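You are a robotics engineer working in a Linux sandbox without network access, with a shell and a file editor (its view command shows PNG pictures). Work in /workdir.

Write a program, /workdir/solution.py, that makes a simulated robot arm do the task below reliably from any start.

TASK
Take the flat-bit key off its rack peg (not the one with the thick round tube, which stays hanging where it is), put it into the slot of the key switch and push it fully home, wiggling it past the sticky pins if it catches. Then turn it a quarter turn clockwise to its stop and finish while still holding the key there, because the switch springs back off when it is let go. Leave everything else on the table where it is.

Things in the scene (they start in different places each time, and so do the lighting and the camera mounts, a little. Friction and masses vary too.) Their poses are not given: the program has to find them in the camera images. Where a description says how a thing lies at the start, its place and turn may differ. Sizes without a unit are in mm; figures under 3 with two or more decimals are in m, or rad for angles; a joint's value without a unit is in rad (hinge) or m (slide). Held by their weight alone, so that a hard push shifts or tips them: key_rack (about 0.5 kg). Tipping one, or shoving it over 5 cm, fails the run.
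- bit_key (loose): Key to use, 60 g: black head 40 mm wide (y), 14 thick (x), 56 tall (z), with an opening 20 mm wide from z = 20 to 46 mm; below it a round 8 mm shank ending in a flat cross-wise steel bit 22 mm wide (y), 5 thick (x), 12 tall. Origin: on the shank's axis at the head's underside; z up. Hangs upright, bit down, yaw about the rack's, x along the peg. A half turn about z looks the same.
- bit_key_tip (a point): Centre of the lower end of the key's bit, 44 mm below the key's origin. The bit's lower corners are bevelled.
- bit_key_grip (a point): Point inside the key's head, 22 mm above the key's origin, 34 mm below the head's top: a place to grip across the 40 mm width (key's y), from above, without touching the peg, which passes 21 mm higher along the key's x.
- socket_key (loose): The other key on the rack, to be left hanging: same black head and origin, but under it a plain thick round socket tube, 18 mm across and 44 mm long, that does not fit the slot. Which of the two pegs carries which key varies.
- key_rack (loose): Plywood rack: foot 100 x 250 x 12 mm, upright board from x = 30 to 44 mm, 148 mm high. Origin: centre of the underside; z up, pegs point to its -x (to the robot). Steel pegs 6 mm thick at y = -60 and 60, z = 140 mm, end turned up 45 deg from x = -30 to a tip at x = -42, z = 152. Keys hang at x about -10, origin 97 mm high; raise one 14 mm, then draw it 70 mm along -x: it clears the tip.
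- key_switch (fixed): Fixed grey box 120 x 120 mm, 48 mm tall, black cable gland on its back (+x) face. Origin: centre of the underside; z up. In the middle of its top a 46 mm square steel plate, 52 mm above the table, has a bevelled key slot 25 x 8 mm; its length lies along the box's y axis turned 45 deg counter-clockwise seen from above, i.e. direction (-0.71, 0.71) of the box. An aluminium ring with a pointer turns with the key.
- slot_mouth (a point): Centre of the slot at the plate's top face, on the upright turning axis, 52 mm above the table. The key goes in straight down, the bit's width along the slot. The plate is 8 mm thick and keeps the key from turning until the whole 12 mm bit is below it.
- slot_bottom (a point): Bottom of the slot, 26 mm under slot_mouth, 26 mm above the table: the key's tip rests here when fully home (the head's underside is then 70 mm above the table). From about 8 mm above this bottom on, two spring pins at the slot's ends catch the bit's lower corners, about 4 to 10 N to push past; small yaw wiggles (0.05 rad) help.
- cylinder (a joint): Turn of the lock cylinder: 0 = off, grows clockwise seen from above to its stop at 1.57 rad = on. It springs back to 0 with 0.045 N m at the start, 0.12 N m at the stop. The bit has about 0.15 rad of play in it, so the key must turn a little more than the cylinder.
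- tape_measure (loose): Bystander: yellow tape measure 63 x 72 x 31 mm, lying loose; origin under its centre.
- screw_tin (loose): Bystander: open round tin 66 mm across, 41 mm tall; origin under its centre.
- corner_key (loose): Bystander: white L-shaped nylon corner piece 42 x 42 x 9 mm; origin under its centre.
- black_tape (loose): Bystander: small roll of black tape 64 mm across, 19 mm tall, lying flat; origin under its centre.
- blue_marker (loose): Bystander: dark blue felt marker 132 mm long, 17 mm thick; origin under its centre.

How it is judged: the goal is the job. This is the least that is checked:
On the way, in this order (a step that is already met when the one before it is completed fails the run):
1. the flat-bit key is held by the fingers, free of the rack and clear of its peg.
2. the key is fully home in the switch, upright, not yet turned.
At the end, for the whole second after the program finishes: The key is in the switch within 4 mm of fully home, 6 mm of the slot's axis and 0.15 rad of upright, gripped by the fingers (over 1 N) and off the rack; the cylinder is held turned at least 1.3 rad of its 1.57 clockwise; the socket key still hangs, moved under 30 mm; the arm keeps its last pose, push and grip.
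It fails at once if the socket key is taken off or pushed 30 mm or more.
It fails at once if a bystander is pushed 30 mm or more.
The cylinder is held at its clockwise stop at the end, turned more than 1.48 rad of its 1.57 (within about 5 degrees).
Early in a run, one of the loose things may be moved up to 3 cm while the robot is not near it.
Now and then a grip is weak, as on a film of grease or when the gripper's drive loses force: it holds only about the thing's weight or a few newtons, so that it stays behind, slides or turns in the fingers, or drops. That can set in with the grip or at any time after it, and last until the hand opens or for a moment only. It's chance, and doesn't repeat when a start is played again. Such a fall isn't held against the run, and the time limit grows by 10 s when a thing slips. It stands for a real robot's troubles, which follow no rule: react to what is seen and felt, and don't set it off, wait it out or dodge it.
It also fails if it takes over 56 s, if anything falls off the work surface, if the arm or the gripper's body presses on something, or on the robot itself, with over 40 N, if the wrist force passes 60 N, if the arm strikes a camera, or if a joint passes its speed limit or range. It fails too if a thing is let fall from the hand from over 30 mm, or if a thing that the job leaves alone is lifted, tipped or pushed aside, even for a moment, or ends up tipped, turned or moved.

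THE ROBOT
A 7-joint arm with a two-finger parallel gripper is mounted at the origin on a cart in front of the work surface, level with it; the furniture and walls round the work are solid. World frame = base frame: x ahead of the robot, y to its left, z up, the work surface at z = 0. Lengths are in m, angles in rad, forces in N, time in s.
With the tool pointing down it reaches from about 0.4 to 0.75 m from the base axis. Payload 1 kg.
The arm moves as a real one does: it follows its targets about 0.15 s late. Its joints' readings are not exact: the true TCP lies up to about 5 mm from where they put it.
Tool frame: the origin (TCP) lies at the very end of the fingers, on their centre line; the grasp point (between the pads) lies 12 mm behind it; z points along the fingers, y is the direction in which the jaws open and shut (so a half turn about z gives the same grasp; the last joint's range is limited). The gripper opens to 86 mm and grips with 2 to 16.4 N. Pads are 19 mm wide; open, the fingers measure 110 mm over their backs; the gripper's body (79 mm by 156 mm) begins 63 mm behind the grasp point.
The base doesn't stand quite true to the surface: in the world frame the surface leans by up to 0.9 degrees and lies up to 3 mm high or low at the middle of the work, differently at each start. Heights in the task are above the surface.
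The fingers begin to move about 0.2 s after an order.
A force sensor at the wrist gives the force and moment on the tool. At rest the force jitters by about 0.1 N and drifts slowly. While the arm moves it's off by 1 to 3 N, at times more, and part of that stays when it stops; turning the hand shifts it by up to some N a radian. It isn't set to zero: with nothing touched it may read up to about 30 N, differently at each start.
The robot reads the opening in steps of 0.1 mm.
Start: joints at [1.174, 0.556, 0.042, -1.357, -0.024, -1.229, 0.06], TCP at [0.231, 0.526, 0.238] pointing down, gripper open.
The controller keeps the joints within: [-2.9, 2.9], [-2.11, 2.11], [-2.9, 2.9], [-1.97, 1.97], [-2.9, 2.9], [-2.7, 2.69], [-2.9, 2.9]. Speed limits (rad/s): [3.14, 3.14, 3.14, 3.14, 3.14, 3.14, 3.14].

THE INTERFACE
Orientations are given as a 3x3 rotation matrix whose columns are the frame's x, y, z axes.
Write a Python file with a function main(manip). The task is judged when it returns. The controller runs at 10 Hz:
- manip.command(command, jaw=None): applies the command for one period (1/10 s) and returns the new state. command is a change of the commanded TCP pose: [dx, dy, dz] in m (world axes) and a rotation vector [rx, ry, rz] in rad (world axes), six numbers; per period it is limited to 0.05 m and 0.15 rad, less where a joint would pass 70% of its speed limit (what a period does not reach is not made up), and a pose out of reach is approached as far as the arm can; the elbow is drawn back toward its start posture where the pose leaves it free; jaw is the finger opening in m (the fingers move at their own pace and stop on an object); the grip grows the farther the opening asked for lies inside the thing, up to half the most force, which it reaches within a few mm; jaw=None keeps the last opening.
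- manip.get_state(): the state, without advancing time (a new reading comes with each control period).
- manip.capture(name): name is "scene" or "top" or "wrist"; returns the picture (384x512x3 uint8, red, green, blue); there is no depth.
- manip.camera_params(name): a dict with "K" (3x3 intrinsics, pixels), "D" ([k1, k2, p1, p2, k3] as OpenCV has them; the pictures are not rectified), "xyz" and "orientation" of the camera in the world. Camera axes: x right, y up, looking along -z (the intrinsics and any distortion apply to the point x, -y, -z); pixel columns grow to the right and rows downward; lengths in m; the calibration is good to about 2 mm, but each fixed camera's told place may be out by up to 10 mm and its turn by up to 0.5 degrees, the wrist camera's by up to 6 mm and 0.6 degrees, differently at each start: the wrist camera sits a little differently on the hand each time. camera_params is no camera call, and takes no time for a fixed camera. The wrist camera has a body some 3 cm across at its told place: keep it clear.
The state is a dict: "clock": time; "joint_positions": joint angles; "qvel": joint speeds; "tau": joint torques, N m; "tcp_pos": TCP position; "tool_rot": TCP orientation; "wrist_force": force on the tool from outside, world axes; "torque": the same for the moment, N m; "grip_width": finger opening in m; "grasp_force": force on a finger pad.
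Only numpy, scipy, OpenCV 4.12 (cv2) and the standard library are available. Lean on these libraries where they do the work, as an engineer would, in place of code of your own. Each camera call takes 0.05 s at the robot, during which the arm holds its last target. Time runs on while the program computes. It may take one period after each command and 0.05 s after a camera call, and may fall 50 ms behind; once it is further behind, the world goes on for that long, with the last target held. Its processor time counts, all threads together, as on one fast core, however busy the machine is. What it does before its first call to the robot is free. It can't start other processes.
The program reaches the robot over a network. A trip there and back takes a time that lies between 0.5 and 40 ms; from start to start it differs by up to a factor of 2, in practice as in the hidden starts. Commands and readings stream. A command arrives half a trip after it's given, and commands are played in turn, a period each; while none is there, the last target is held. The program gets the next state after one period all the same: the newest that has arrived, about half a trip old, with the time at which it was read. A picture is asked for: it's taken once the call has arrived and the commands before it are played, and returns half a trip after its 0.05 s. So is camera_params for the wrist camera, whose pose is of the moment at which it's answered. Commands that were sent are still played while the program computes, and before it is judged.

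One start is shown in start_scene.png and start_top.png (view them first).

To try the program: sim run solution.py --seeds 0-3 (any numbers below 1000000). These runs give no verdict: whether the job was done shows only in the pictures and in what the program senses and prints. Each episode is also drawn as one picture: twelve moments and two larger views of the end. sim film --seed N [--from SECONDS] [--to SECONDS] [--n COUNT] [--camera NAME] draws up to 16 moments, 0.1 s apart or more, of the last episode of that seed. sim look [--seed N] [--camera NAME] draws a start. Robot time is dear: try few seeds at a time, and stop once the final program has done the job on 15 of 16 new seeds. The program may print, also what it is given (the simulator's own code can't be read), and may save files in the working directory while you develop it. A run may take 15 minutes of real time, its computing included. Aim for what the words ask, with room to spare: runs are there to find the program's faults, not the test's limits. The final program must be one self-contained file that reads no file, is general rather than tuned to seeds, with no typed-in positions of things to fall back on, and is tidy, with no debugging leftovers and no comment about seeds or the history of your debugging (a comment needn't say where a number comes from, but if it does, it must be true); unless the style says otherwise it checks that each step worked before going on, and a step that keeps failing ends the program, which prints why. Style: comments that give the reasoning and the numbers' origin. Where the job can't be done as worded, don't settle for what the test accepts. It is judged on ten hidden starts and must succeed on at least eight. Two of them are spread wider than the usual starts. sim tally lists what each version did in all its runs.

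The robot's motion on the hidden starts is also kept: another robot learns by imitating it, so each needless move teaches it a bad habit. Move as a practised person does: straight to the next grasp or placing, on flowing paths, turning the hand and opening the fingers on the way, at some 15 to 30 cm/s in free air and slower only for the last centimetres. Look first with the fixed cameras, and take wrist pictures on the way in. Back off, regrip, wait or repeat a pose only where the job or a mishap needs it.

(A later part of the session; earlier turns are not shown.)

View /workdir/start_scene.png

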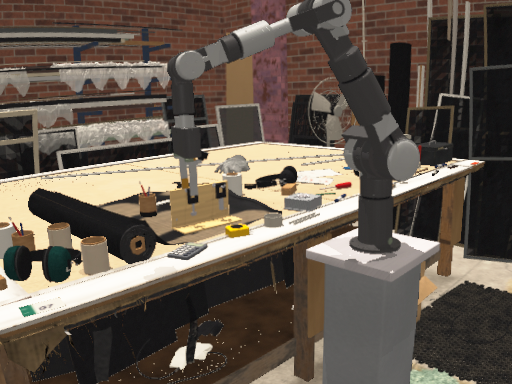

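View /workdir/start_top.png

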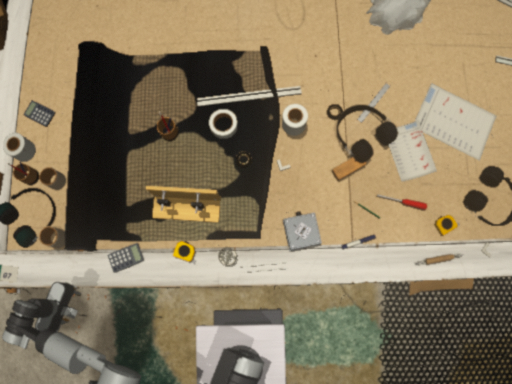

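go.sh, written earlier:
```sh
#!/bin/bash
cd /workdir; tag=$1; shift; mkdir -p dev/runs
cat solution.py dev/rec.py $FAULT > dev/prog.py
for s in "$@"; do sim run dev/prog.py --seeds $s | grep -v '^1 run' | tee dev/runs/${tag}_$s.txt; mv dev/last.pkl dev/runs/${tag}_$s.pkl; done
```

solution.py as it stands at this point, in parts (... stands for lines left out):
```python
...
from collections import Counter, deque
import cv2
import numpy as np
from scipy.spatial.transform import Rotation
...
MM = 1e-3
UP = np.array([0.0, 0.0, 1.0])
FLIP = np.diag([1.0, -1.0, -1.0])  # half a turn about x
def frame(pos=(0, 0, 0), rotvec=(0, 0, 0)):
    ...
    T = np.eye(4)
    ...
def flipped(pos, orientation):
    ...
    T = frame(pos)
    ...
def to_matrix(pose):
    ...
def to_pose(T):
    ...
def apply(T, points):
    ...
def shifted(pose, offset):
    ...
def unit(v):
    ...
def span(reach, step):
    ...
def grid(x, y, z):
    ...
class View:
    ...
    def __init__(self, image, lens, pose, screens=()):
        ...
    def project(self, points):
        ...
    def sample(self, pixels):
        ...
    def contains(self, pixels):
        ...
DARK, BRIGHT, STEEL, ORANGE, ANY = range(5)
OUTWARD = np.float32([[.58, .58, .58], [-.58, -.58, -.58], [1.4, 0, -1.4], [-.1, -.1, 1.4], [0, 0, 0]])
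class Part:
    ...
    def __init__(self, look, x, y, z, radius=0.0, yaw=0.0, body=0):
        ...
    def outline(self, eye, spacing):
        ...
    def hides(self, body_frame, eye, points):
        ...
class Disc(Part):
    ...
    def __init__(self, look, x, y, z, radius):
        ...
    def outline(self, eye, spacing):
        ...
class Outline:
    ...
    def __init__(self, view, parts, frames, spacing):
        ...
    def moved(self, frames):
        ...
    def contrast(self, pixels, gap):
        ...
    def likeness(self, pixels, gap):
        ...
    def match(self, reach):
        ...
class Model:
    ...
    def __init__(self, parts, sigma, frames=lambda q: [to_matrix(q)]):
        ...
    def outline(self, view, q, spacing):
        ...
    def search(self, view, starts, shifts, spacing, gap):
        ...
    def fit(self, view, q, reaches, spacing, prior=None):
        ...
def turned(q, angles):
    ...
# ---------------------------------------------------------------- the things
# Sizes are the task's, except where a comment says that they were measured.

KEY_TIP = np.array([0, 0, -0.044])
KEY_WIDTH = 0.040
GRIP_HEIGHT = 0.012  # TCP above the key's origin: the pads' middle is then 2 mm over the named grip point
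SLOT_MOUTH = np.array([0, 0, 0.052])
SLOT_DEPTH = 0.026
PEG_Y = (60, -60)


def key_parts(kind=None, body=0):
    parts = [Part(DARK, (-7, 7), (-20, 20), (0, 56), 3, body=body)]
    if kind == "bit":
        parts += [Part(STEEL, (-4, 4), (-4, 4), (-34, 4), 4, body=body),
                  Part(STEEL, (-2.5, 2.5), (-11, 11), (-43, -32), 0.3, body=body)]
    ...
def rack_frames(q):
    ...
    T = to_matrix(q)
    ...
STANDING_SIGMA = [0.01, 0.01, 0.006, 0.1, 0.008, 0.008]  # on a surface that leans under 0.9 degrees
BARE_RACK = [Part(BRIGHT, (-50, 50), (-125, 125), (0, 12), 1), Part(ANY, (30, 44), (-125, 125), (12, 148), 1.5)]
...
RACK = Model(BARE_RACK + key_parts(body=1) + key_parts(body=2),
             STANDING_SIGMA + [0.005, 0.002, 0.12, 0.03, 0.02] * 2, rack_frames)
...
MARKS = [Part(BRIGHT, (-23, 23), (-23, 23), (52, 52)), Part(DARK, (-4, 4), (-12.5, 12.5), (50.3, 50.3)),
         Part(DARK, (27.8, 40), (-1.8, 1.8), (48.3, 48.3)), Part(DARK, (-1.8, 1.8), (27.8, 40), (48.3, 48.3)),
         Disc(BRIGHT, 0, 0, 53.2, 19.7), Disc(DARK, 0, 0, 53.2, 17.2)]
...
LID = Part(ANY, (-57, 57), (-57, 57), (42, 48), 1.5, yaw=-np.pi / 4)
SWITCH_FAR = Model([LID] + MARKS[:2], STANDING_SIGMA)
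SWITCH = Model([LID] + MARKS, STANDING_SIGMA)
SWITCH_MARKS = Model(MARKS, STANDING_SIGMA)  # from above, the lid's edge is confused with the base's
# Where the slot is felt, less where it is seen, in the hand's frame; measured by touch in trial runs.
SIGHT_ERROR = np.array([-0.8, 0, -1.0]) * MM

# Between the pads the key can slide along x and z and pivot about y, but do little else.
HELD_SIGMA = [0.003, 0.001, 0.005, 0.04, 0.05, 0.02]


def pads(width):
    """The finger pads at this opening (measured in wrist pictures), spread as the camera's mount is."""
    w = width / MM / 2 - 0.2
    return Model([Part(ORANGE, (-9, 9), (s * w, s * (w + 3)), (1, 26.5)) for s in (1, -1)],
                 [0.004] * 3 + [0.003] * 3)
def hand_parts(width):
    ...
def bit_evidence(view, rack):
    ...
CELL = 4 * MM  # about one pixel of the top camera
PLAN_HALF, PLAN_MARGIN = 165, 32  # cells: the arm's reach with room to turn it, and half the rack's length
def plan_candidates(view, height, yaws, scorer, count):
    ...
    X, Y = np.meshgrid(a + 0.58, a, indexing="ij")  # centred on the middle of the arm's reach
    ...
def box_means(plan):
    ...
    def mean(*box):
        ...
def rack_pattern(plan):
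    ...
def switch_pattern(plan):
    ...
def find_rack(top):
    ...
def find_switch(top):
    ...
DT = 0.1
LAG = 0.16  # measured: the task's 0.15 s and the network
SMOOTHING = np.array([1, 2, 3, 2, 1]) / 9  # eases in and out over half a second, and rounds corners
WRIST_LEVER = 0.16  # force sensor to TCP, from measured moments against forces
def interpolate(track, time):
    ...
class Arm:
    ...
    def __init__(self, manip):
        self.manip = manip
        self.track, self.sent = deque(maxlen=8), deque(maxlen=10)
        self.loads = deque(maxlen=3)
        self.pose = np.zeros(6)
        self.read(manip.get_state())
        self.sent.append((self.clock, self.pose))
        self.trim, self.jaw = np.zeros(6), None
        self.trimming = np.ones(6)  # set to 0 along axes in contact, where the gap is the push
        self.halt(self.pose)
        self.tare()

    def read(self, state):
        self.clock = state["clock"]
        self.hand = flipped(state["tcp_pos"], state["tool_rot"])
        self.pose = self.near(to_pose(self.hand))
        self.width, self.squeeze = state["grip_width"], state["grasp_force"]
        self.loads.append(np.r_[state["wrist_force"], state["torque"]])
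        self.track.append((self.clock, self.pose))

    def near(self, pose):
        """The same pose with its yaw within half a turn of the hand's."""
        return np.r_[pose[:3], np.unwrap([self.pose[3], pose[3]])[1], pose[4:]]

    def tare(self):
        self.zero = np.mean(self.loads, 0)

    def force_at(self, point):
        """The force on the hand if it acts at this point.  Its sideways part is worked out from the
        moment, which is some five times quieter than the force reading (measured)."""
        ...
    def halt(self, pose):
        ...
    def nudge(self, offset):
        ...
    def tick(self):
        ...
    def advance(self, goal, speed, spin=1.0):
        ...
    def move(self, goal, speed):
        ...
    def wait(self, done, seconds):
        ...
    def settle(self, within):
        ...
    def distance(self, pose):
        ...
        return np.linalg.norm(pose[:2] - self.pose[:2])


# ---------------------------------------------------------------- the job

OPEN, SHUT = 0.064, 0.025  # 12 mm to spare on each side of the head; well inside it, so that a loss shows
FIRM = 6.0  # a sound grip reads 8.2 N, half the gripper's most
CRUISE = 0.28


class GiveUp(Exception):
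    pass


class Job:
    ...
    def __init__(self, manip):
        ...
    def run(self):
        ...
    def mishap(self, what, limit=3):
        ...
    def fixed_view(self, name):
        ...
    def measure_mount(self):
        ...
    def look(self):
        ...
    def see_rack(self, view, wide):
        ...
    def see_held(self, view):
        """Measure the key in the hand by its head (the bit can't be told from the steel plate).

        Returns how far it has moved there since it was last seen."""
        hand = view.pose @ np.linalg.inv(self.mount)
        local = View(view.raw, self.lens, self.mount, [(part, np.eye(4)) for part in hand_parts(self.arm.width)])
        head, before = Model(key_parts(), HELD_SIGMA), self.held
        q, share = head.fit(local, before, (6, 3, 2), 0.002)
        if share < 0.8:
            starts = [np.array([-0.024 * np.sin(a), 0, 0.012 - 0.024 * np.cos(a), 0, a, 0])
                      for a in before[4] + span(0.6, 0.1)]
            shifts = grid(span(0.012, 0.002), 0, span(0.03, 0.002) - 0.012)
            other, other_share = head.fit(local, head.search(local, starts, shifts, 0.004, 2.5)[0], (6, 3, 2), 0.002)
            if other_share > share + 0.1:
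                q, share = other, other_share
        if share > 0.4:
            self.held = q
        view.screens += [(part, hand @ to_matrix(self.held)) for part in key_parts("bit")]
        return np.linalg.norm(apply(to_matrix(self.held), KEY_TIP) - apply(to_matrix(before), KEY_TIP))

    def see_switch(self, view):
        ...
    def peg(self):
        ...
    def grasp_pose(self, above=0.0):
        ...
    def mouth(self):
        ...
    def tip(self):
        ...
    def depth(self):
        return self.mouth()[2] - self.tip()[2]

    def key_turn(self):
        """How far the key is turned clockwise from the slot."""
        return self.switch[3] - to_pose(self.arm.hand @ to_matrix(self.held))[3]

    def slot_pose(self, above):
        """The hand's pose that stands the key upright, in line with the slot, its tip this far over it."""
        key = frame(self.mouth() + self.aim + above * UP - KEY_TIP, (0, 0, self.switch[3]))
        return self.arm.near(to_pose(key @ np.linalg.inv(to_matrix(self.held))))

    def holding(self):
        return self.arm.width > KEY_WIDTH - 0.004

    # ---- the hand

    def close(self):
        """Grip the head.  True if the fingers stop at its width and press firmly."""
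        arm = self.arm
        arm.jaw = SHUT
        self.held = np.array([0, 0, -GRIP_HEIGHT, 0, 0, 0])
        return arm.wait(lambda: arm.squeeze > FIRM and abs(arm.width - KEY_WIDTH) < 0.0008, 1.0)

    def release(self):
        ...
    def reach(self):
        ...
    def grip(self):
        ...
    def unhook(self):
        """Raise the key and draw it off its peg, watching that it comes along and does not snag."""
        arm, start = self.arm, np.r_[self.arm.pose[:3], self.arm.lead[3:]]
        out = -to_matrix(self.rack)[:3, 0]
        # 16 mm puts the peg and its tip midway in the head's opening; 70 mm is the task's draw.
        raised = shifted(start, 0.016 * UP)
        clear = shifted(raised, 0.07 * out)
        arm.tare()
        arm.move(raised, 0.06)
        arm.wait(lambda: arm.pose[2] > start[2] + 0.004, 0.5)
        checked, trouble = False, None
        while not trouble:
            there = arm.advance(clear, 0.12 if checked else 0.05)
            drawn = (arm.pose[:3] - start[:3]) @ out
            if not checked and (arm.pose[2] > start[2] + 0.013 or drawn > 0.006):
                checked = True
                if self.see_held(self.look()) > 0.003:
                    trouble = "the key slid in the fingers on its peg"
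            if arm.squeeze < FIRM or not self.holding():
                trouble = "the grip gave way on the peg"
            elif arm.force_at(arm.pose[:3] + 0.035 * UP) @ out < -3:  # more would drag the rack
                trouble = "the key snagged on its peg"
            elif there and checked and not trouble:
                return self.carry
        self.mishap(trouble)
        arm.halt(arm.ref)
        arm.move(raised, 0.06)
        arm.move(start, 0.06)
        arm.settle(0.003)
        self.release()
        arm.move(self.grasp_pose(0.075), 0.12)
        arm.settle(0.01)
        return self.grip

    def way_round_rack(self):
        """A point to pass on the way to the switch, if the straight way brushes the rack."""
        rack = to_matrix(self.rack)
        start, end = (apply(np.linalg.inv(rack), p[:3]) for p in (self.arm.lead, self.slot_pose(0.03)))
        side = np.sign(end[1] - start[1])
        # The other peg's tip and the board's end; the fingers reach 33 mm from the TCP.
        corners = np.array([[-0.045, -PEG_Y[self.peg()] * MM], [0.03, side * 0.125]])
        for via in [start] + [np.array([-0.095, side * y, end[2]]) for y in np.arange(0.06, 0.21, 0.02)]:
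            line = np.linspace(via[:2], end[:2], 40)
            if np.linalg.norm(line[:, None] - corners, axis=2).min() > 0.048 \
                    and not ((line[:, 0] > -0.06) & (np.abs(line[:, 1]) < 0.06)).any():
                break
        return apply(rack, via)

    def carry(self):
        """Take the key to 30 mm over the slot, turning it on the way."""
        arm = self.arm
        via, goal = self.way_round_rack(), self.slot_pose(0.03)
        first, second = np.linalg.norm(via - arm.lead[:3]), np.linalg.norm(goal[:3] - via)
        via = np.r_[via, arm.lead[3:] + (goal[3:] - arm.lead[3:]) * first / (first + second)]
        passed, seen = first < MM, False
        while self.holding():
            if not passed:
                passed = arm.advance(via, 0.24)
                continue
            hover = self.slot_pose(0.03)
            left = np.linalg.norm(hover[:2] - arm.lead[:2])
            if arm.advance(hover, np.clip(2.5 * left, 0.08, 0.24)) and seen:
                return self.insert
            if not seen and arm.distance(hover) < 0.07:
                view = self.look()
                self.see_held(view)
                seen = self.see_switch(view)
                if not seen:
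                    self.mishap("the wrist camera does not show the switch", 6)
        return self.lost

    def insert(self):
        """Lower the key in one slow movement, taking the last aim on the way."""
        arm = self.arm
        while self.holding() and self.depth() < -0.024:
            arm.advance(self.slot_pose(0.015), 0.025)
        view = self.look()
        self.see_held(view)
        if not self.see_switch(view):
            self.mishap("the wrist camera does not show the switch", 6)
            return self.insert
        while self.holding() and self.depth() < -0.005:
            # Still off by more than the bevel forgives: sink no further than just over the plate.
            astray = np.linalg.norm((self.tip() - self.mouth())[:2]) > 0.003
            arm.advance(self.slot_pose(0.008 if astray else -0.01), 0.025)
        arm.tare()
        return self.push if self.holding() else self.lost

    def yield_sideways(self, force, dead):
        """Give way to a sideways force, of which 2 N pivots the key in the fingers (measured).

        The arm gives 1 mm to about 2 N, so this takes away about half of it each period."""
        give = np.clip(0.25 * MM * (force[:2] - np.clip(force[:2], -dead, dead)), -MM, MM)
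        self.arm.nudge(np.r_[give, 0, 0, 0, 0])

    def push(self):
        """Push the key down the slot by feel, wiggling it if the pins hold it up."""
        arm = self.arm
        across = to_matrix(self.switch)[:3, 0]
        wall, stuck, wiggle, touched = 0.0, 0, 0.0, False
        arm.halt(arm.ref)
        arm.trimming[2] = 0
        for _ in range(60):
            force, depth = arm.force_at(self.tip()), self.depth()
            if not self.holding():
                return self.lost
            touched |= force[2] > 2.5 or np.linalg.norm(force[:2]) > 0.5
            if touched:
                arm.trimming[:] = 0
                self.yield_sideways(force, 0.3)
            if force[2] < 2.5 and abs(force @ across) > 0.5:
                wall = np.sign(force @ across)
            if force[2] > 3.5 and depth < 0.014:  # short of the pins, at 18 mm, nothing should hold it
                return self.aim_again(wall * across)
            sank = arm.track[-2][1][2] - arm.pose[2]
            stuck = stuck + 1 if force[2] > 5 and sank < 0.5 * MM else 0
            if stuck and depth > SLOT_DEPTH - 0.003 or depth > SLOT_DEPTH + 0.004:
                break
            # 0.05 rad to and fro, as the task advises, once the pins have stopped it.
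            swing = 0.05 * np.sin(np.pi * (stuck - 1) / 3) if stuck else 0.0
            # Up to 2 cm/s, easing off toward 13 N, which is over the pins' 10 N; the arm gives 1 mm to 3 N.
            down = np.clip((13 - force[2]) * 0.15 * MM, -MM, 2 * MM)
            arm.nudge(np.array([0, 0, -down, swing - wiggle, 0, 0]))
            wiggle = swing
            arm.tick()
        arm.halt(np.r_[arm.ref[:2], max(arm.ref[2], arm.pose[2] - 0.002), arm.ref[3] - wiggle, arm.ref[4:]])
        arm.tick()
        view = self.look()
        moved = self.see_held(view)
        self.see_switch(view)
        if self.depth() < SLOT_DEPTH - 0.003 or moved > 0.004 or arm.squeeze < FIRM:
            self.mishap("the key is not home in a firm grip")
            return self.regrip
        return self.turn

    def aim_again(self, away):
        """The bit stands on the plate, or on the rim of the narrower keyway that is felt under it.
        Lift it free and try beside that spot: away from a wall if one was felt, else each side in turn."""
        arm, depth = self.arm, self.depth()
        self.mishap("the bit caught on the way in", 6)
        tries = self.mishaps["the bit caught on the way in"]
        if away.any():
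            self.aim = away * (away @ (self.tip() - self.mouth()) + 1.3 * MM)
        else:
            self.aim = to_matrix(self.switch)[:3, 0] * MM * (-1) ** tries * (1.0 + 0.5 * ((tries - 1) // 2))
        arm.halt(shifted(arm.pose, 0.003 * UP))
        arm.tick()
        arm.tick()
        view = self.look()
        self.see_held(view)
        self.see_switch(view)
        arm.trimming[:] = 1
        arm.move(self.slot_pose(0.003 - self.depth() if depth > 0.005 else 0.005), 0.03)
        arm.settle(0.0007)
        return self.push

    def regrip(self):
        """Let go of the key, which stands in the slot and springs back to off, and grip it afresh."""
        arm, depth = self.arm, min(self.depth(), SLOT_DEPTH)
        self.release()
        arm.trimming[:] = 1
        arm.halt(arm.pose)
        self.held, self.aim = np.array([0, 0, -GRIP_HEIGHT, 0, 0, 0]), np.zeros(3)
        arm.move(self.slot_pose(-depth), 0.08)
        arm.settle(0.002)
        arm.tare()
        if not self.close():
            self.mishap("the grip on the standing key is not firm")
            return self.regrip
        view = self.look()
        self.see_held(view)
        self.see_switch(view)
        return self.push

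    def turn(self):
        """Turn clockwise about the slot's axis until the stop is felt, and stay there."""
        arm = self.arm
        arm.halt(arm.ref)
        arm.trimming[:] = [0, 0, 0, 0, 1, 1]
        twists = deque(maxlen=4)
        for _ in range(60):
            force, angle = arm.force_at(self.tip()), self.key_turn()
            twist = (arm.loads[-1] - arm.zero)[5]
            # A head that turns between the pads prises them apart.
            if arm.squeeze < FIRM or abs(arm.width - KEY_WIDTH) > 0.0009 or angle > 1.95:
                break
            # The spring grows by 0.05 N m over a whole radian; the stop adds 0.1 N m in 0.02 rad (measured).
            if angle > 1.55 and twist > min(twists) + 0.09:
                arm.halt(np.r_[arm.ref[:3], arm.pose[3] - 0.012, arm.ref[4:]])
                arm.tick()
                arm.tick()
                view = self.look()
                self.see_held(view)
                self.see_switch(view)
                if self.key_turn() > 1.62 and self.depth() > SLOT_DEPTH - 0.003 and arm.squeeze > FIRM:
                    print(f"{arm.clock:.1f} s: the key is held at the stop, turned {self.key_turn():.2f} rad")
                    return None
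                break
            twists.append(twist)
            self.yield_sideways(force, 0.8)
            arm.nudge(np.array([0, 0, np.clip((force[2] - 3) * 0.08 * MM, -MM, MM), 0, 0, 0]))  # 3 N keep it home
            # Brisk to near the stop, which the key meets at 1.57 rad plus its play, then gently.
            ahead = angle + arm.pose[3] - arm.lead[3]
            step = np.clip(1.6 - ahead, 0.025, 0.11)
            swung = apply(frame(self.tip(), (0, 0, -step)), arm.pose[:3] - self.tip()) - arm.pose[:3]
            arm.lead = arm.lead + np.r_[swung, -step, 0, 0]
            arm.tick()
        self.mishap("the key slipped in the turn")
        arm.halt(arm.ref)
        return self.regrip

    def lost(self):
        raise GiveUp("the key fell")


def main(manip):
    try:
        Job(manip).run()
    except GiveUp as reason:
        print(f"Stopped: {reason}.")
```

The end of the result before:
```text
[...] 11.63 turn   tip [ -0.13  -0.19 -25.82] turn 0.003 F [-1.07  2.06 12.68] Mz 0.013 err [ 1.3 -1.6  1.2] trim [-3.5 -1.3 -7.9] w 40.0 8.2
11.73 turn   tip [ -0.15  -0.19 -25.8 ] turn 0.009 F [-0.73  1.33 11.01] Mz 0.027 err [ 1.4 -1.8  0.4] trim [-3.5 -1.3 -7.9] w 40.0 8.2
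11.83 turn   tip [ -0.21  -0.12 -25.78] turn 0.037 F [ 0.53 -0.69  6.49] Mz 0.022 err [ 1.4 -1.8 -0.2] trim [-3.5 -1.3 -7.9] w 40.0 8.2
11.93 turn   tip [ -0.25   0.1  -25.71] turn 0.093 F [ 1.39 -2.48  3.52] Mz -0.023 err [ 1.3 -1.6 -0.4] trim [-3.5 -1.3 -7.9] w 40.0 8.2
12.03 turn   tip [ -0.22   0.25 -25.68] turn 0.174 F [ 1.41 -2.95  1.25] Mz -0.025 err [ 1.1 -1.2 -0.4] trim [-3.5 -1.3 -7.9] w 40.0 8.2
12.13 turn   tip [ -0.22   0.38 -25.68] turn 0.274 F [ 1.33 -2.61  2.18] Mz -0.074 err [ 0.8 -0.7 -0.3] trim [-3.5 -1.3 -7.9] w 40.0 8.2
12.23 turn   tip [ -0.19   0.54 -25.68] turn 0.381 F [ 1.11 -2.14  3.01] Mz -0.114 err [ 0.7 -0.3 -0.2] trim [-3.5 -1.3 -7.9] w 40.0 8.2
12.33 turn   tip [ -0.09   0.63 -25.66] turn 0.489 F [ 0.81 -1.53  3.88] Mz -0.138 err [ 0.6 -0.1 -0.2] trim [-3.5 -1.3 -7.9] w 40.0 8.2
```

```bash
cd /workdir; python3 - <<'E'
s=open('solution.py').read()
def rep(a,b):
    global s
    assert s.count(a)==1,(a,s.count(a)); s=s.replace(a,b)
def between(a,b,new):
    global s
    i=s.index(a); j=s.index(b,i); s=s[:i]+new+s[j:]
rep("""HELD_SIGMA = [0.003, 0.001, 0.005, 0.04, 0.05, 0.02]
""","""HELD_KEY = Model(key_parts(), [0.003, 0.001, 0.005, 0.04, 0.05, 0.02])
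WELL_HELD = np.array([0, 0, -GRIP_HEIGHT, 0, 0, 0])
# In the slot, its pose is that of its tip, about which it can lean and turn.
STANDING_KEY = Model(key_parts(), [0.001, 0.001, 0.004, 0.2, 0.1, 0.1], lambda q: [to_matrix(q) @ frame(-KEY_TIP)])
""")
rep("head, before = Model(key_parts(), HELD_SIGMA), self.held","head, before = HELD_KEY, self.held")
rep("""        self.width, self.squeeze = state["grip_width"], state["grasp_force"]
""","""        self.width = state["grip_width"]
        self.squeezes.append(state["grasp_force"])
""")
rep("self.loads = deque(maxlen=3)","self.loads, self.squeezes = deque(maxlen=3), deque(maxlen=2)")
rep("""    def tare(self):""","""    @property
    def squeeze(self):
        \"\"\"The grip force, without the one-reading dips that a jolt gives.\"\"\"
        return max(self.squeezes)

    def tare(self):""")
rep("""        self.held = np.array([0, 0, -GRIP_HEIGHT, 0, 0, 0])
        return arm.wait""","""        self.held = WELL_HELD
        return arm.wait""")
between("    def slot_pose(","    def holding",'''    def slot_pose(self, above, turn=0.0):
        """The hand's pose that stands the key upright, in line with the slot, its tip this far over it."""
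        key = frame(self.mouth() + self.aim + above * UP - KEY_TIP, (0, 0, self.switch[3] - turn))
        return self.arm.near(to_pose(key @ np.linalg.inv(to_matrix(self.held))))

''')
s=s.replace("self.slot_pose(0.03)","self.slot_pose(HOVER)").replace("CRUISE = 0.28","CRUISE = 0.28\nHOVER = 0.045  # over the slot: the sideways wander at the start of a descent dies out within this")
rep("Take the key to 30 mm over the slot","Take the key to a point over the slot")
between("        while self.holding() and self.depth() < -0.024","        arm.tare()\n        return self.push",'''        while self.holding() and self.depth() < -0.03:
            arm.advance(self.slot_pose(0.015), 0.04)
        view = self.look()
        self.see_held(view)
        if not self.see_switch(view):
            self.mishap("the wrist camera does not show the switch", 6)
            return self.insert
        for _ in range(40):
            if not self.holding() or self.depth() > -0.005:
                break
            # The bit has 1.5 mm to spare on each side; while it is further off, it slows down.
            astray = np.linalg.norm((self.tip() - self.mouth() - self.aim)[:2])
            near = self.depth() > -0.018
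            arm.advance(self.slot_pose(-0.01), 0.01 if near and astray > 0.0015 else 0.025 if near else 0.035)
''')
between("    def push(self)","    def lost",'''    def push(self):
        """Push the key down the slot by feel, wiggling it if the pins hold it up."""
        arm = self.arm
        across = to_matrix(self.switch)[:3, 0]
        wall, stuck, wiggle = 0.0, 0, 0.0
        arm.halt(arm.ref)
        arm.trimming[2] = 0
        for _ in range(60):
            force, depth = arm.force_at(self.tip()), self.depth()
            if not self.holding():
                return self.lost
            if force[2] > 2.5 or np.linalg.norm(force[:2]) > 0.5:
                arm.trimming[:] = 0  # from the first touch on, the slot guides the key
            if not arm.trimming.any():
                self.yield_sideways(force, 0.3)
            if force[2] < 2.5 and abs(force @ across) > 0.5:
                wall = np.sign(force @ across)
            sank = arm.track[-2][1][2] - arm.pose[2]
            stuck = stuck + 1 if force[2] > 3.5 and sank < 0.5 * MM else 0
            at_pins = depth > 0.015  # they begin at 18 mm
            if stuck >= 3 and not at_pins:
                return self.aim_again(wall * across)
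            # Home, or seemingly past it because the fingers are sliding down the head.
            if stuck and force[2] > 7 and depth > SLOT_DEPTH - 0.002 or depth > SLOT_DEPTH + 0.004 or stuck > 20:
                break
            # 0.05 rad to and fro, as the task advises, once the pins have stopped it.
            swing = 0.05 * np.sin(np.pi * (stuck - 2) / 3) if at_pins and stuck > 2 else 0.0
            # Up to 2 cm/s, easing off toward a push that slides the bit down a bevel, or that is over
            # the pins' 10 N.  The arm gives 1 mm to about 3 N along z (measured).
            down = np.clip((13 - force[2]) * 0.15 if at_pins else (6 - force[2]) * 0.4, -1, 2) * MM
            arm.nudge(np.array([0, 0, -down, swing - wiggle, 0, 0]))
            wiggle = swing
            arm.tick()
        arm.halt(np.r_[arm.ref[:2], max(arm.ref[2], arm.pose[2] - 0.002), arm.ref[3] - wiggle, arm.ref[4:]])
        arm.tick()
        view = self.look()
        slid = self.see_held(view)
        self.see_switch(view)
        if self.depth() < SLOT_DEPTH - 0.0025 or slid > 0.004 or arm.squeeze < FIRM:
            self.mishap("the key is not home in a firm grip")
            return self.regrip
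        # Turning needs the pads flat on the head, and the hand over the slot's axis.
        x, _, z, _, pitch, _ = np.abs(self.held - WELL_HELD)
        return self.turn if x < 0.005 and z < 0.014 and pitch < 0.12 else self.regrip

    def aim_again(self, away):
        """The bit stands on the plate, or on the rim of the narrower keyway that is felt under it.
        Lift it free and try beside that spot: away from a wall if one was felt, else each side in turn."""
        arm, depth = self.arm, self.depth()
        self.mishap("the bit caught on the way in", 6)
        tries = self.mishaps["the bit caught on the way in"]
        view = self.look()
        self.see_held(view)
        self.see_switch(view)
        across = to_matrix(self.switch)[:3, 0]
        off = across @ (self.tip() - self.mouth())
        if away.any():
            self.aim = across * off + 1.2 * MM * away
        elif tries == 1 and abs(off) > 0.7 * MM:  # seen to be off: the middle itself is yet to be tried
            self.aim = np.zeros(3)
        else:
            self.aim = across * MM * (-1) ** tries * (0.6 + 0.4 * tries)
        arm.halt(arm.pose)
        arm.trimming[:] = 1
        arm.move(self.slot_pose(0.004 - self.depth() if depth > 0.006 else 0.005), 0.04)
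        arm.settle(0.001)
        return self.push

    def see_standing(self, view):
        """The pose of the free key in the slot (that of its tip), or None."""
        tip = self.mouth() - np.clip(self.depth(), 0.01, SLOT_DEPTH) * UP
        starts = [np.r_[tip, self.switch[3] - turn, lean, 0]
                  for turn in (np.arange(0, 1.8, 0.15) if self.depth() > 0.019 else [0]) for lean in span(0.16, 0.08)]
        q, _ = STANDING_KEY.search(view, starts, grid(span(0.002, 0.002), span(0.002, 0.002), span(0.008, 0.004)), 0.004, 3)
        q, share = STANDING_KEY.fit(view, q, (8, 5, 3, 2), 0.002, prior=np.r_[tip, q[3], 0, 0])
        return q if share > 0.5 else None

    def regrip(self):
        """Let go of the key where it stands in the slot, see how far it springs back, and grip it afresh."""
        arm = self.arm
        self.release()
        arm.trimming[:] = 1
        arm.halt(arm.pose)
        for _ in range(4):  # until the key is at rest and the hand in line with it
            key = self.see_standing(self.look())
            if key is None:
                return self.lost
            head = apply(STANDING_KEY.frames(key)[0], GRIP_HEIGHT * UP)
            goal = np.r_[head, key[3] + np.pi * round((arm.pose[3] - key[3]) / np.pi), 0, 0]
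            if np.abs(goal - arm.pose)[3:].max() < 0.12 and np.linalg.norm((goal - arm.pose)[:3]) < 0.004:
                break
            arm.move(goal, 0.08)
            arm.settle(0.002)
        arm.lead = goal
        arm.tare()
        if not self.close():
            self.mishap("the grip on the standing key is not firm")
            return self.regrip
        view = self.look()
        self.see_held(view)
        self.see_switch(view)
        self.aim = np.zeros(3)
        if self.depth() > SLOT_DEPTH - 0.0025 and self.key_turn() > 0.2:
            return self.turn
        if np.abs(self.slot_pose(0) - arm.pose)[3:].max() > 0.04:  # it leant, or lay askew in its play
            arm.move(self.slot_pose(-self.depth()), 0.03)
            arm.settle(0.002)
        return self.push

    def turn(self):
        """Turn clockwise about the slot's axis until the stop is felt, and stay there."""
        arm = self.arm
        arm.halt(arm.ref)
        arm.trimming[:] = [0, 0, 0, 0, 1, 1]
        past = deque(maxlen=3)
        for _ in range(60):
            force, angle = arm.force_at(self.tip()), self.key_turn()
            # A head that turns between the pads prises them apart.
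            if arm.squeeze < FIRM or abs(arm.width - KEY_WIDTH) > 0.0009 or angle > KEY_AT_STOP + 0.2:
                break
            # The spring and the sensor's drift add up to 0.5 N m a radian, the stop ten times that (measured).
            past.append(arm.loads[-1][5] - 0.6 * angle)
            if angle > KEY_AT_STOP - 0.08 and past[-1] > min(past) + 0.06:
                arm.halt(np.r_[arm.ref[:3], arm.pose[3] - 0.012, arm.ref[4:]])  # a light press on the stop
                arm.tick()
                arm.tick()
                view = self.look()
                self.see_held(view)
                self.see_switch(view)
                if self.depth() < SLOT_DEPTH - 0.003 or arm.squeeze < FIRM or abs(self.held[3]) > 0.12:
                    break
                if self.key_turn() > KEY_AT_STOP - 0.05:
                    print(f"{arm.clock:.1f} s: the key is held at the stop, turned {self.key_turn():.2f} rad")
                    return None
                past.clear()
            self.yield_sideways(force, 0.8)
            arm.nudge(np.array([0, 0, np.clip((force[2] - 3) * 0.08 * MM, -MM, MM), 0, 0, 0]))  # 3 N keep it home
            # Brisk until the lead is 0.1 rad short of the stop, then gently.
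            step = np.clip(KEY_AT_STOP - 0.1 - (angle + arm.pose[3] - arm.lead[3]), 0.025, 0.11)
            swung = apply(frame(self.tip(), (0, 0, -step)), arm.pose[:3] - self.tip()) - arm.pose[:3]
            arm.lead = arm.lead + np.r_[swung, -step, 0, 0]
            arm.tick()
        self.mishap("the key slipped in the turn")
        arm.halt(arm.ref)
        return self.regrip

''')
rep("SLOT_DEPTH = 0.026\n","SLOT_DEPTH = 0.026\nKEY_AT_STOP = 1.57 + 0.15  # the cylinder's quarter turn and the bit's play\n")
open('solution.py','w').write(s)
E
cat >> dev/rec.py <<'E'
_wrap('see_standing',lambda s,r,t:(r is not None and NOTE(lying=STANDING_KEY.frames(r)[0]),print('   %.2f standing'%s.arm.clock,_SH[0],None if r is None else np.r_[r[:3]-s.mouth(),s.switch[3]-r[3],r[4:]]*1e3,t)))
E
dev/go.sh d 6 1 8 9 10 12 13 14 | grep -v ' held [01]\|rack True\|switch True\|drawn'
```

```text
seed 6: ran (15.48 s, 0.11 s of it while the program computed)
  peaks (forces smoothed over 0.04 s; joint_speed as a share of its limit): {'wrist_N': 14.31, 'joint_speed': 0.33}
  printed:
    top [ 0.68  0.05  0.   -0.07] [ 0.5  -0.21  0.    0.47] ev 0.29 0.2
    0.26 > reach
    2.89 > grip
    4.63 > unhook
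    5.90 > carry
    7.87 > insert
    9.43 > push
    11.61 > turn
    14.2 s: the key is held at the stop, turned 1.72 rad
seed 1: ran (15.13 s, 0.17 s of it while the program computed)
  peaks (forces smoothed over 0.04 s; joint_speed as a share of its limit): {'wrist_N': 13.76, 'joint_speed': 0.32}
  printed:
    top [0.59 0.19 0.   0.27] [ 0.55 -0.19  0.    0.55] ev -0.40 0.2
    0.27 > reach
    2.85 > grip
    4.48 > unhook
    5.75 > carry
    7.62 > insert
    9.19 > push
    11.26 > turn
    13.8 s: the key is held at the stop, turned 1.72 rad
seed 8: ran (15.44 s, 0.12 s of it while the program computed)
  peaks (forces smoothed over 0.04 s; joint_speed as a share of its limit): {'wrist_N': 16.22, 'joint_speed': 0.31}
  printed:
    top [0.68 0.14 0.   0.14] [ 0.49 -0.09  0.    0.63] ev 0.04 0.19
    0.25 > reach
    2.67 > grip
    4.41 > unhook
    5.67 > carry
    7.43 > insert
    9.10 > push
    11.57 > turn
    14.1 s: the key is held at the stop, turned 1.73 rad
seed 9: ran (15.05 s, 0.12 s of it while the program computed)
  peaks (forces smoothed over 0.04 s; joint_speed as a share of its limit): {'wrist_N': 10.55, 'joint_speed': 0.33}
  printed:
    top [0.7  0.06 0.   0.16] [ 0.63 -0.16  0.    0.67] ev 0.16 0.2
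    0.25 > reach
    2.88 > grip
    4.52 > unhook
    5.78 > carry
    7.54 > insert
    9.11 > push
    11.18 > turn
    13.7 s: the key is held at the stop, turned 1.72 rad
seed 10: ran (15.35 s, 0.19 s of it while the program computed)
  peaks (forces smoothed over 0.04 s; joint_speed as a share of its limit): {'wrist_N': 12.28, 'joint_speed': 0.33}
  printed:
    top [ 0.59  0.07  0.   -0.23] [ 0.58 -0.23  0.    0.55] ev -0.48 0.23
    0.28 > reach
    3.08 > grip
    4.71 > unhook
    5.97 > carry
    7.64 > insert
    9.31 > push
    11.47 > turn
    14.0 s: the key is held at the stop, turned 1.72 rad
seed 12: ran (14.87 s, 0.19 s of it while the program computed)
  peaks (forces smoothed over 0.04 s; joint_speed as a share of its limit): {'wrist_N': 16.32, 'joint_speed': 0.35}
  printed:
    top [ 0.57  0.29  0.   -0.17] [ 0.51 -0.09  0.    0.75] ev -0.64 0.22
    0.29 > reach
    2.38 > grip
    4.02 > unhook
    5.28 > carry
    7.36 > insert
    8.93 > push
    10.99 > turn
    13.6 s: the key is held at the stop, turned 1.72 rad
seed 13: ran (14.78 s, 0.13 s of it while the program computed)
  peaks (forces smoothed over 0.04 s; joint_speed as a share of its limit): {'wrist_N': 14.06, 'joint_speed': 0.32}
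  printed:
    top [ 0.54  0.25  0.   -0.13] [ 0.58 -0.13  0.    0.79] ev -0.57 0.22
    0.28 > reach
    2.31 > grip
    3.94 > unhook
    5.11 > carry
    7.17 > insert
    8.74 > push
    10.91 > turn
    13.5 s: the key is held at the stop, turned 1.72 rad
seed 14: ran (15.07 s, 0.12 s of it while the program computed)
  peaks (forces smoothed over 0.04 s; joint_speed as a share of its limit): {'wrist_N': 13.77, 'joint_speed': 0.33}
  printed:
    top [0.55 0.21 0.   0.23] [ 0.59 -0.07  0.    0.59] ev 0.17 0.21
    0.26 > reach
    2.29 > grip
    3.92 > unhook
    5.29 > carry
    7.46 > insert
    9.03 > push
    11.19 > turn
    13.8 s: the key is held at the stop, turned 1.73 rad
```

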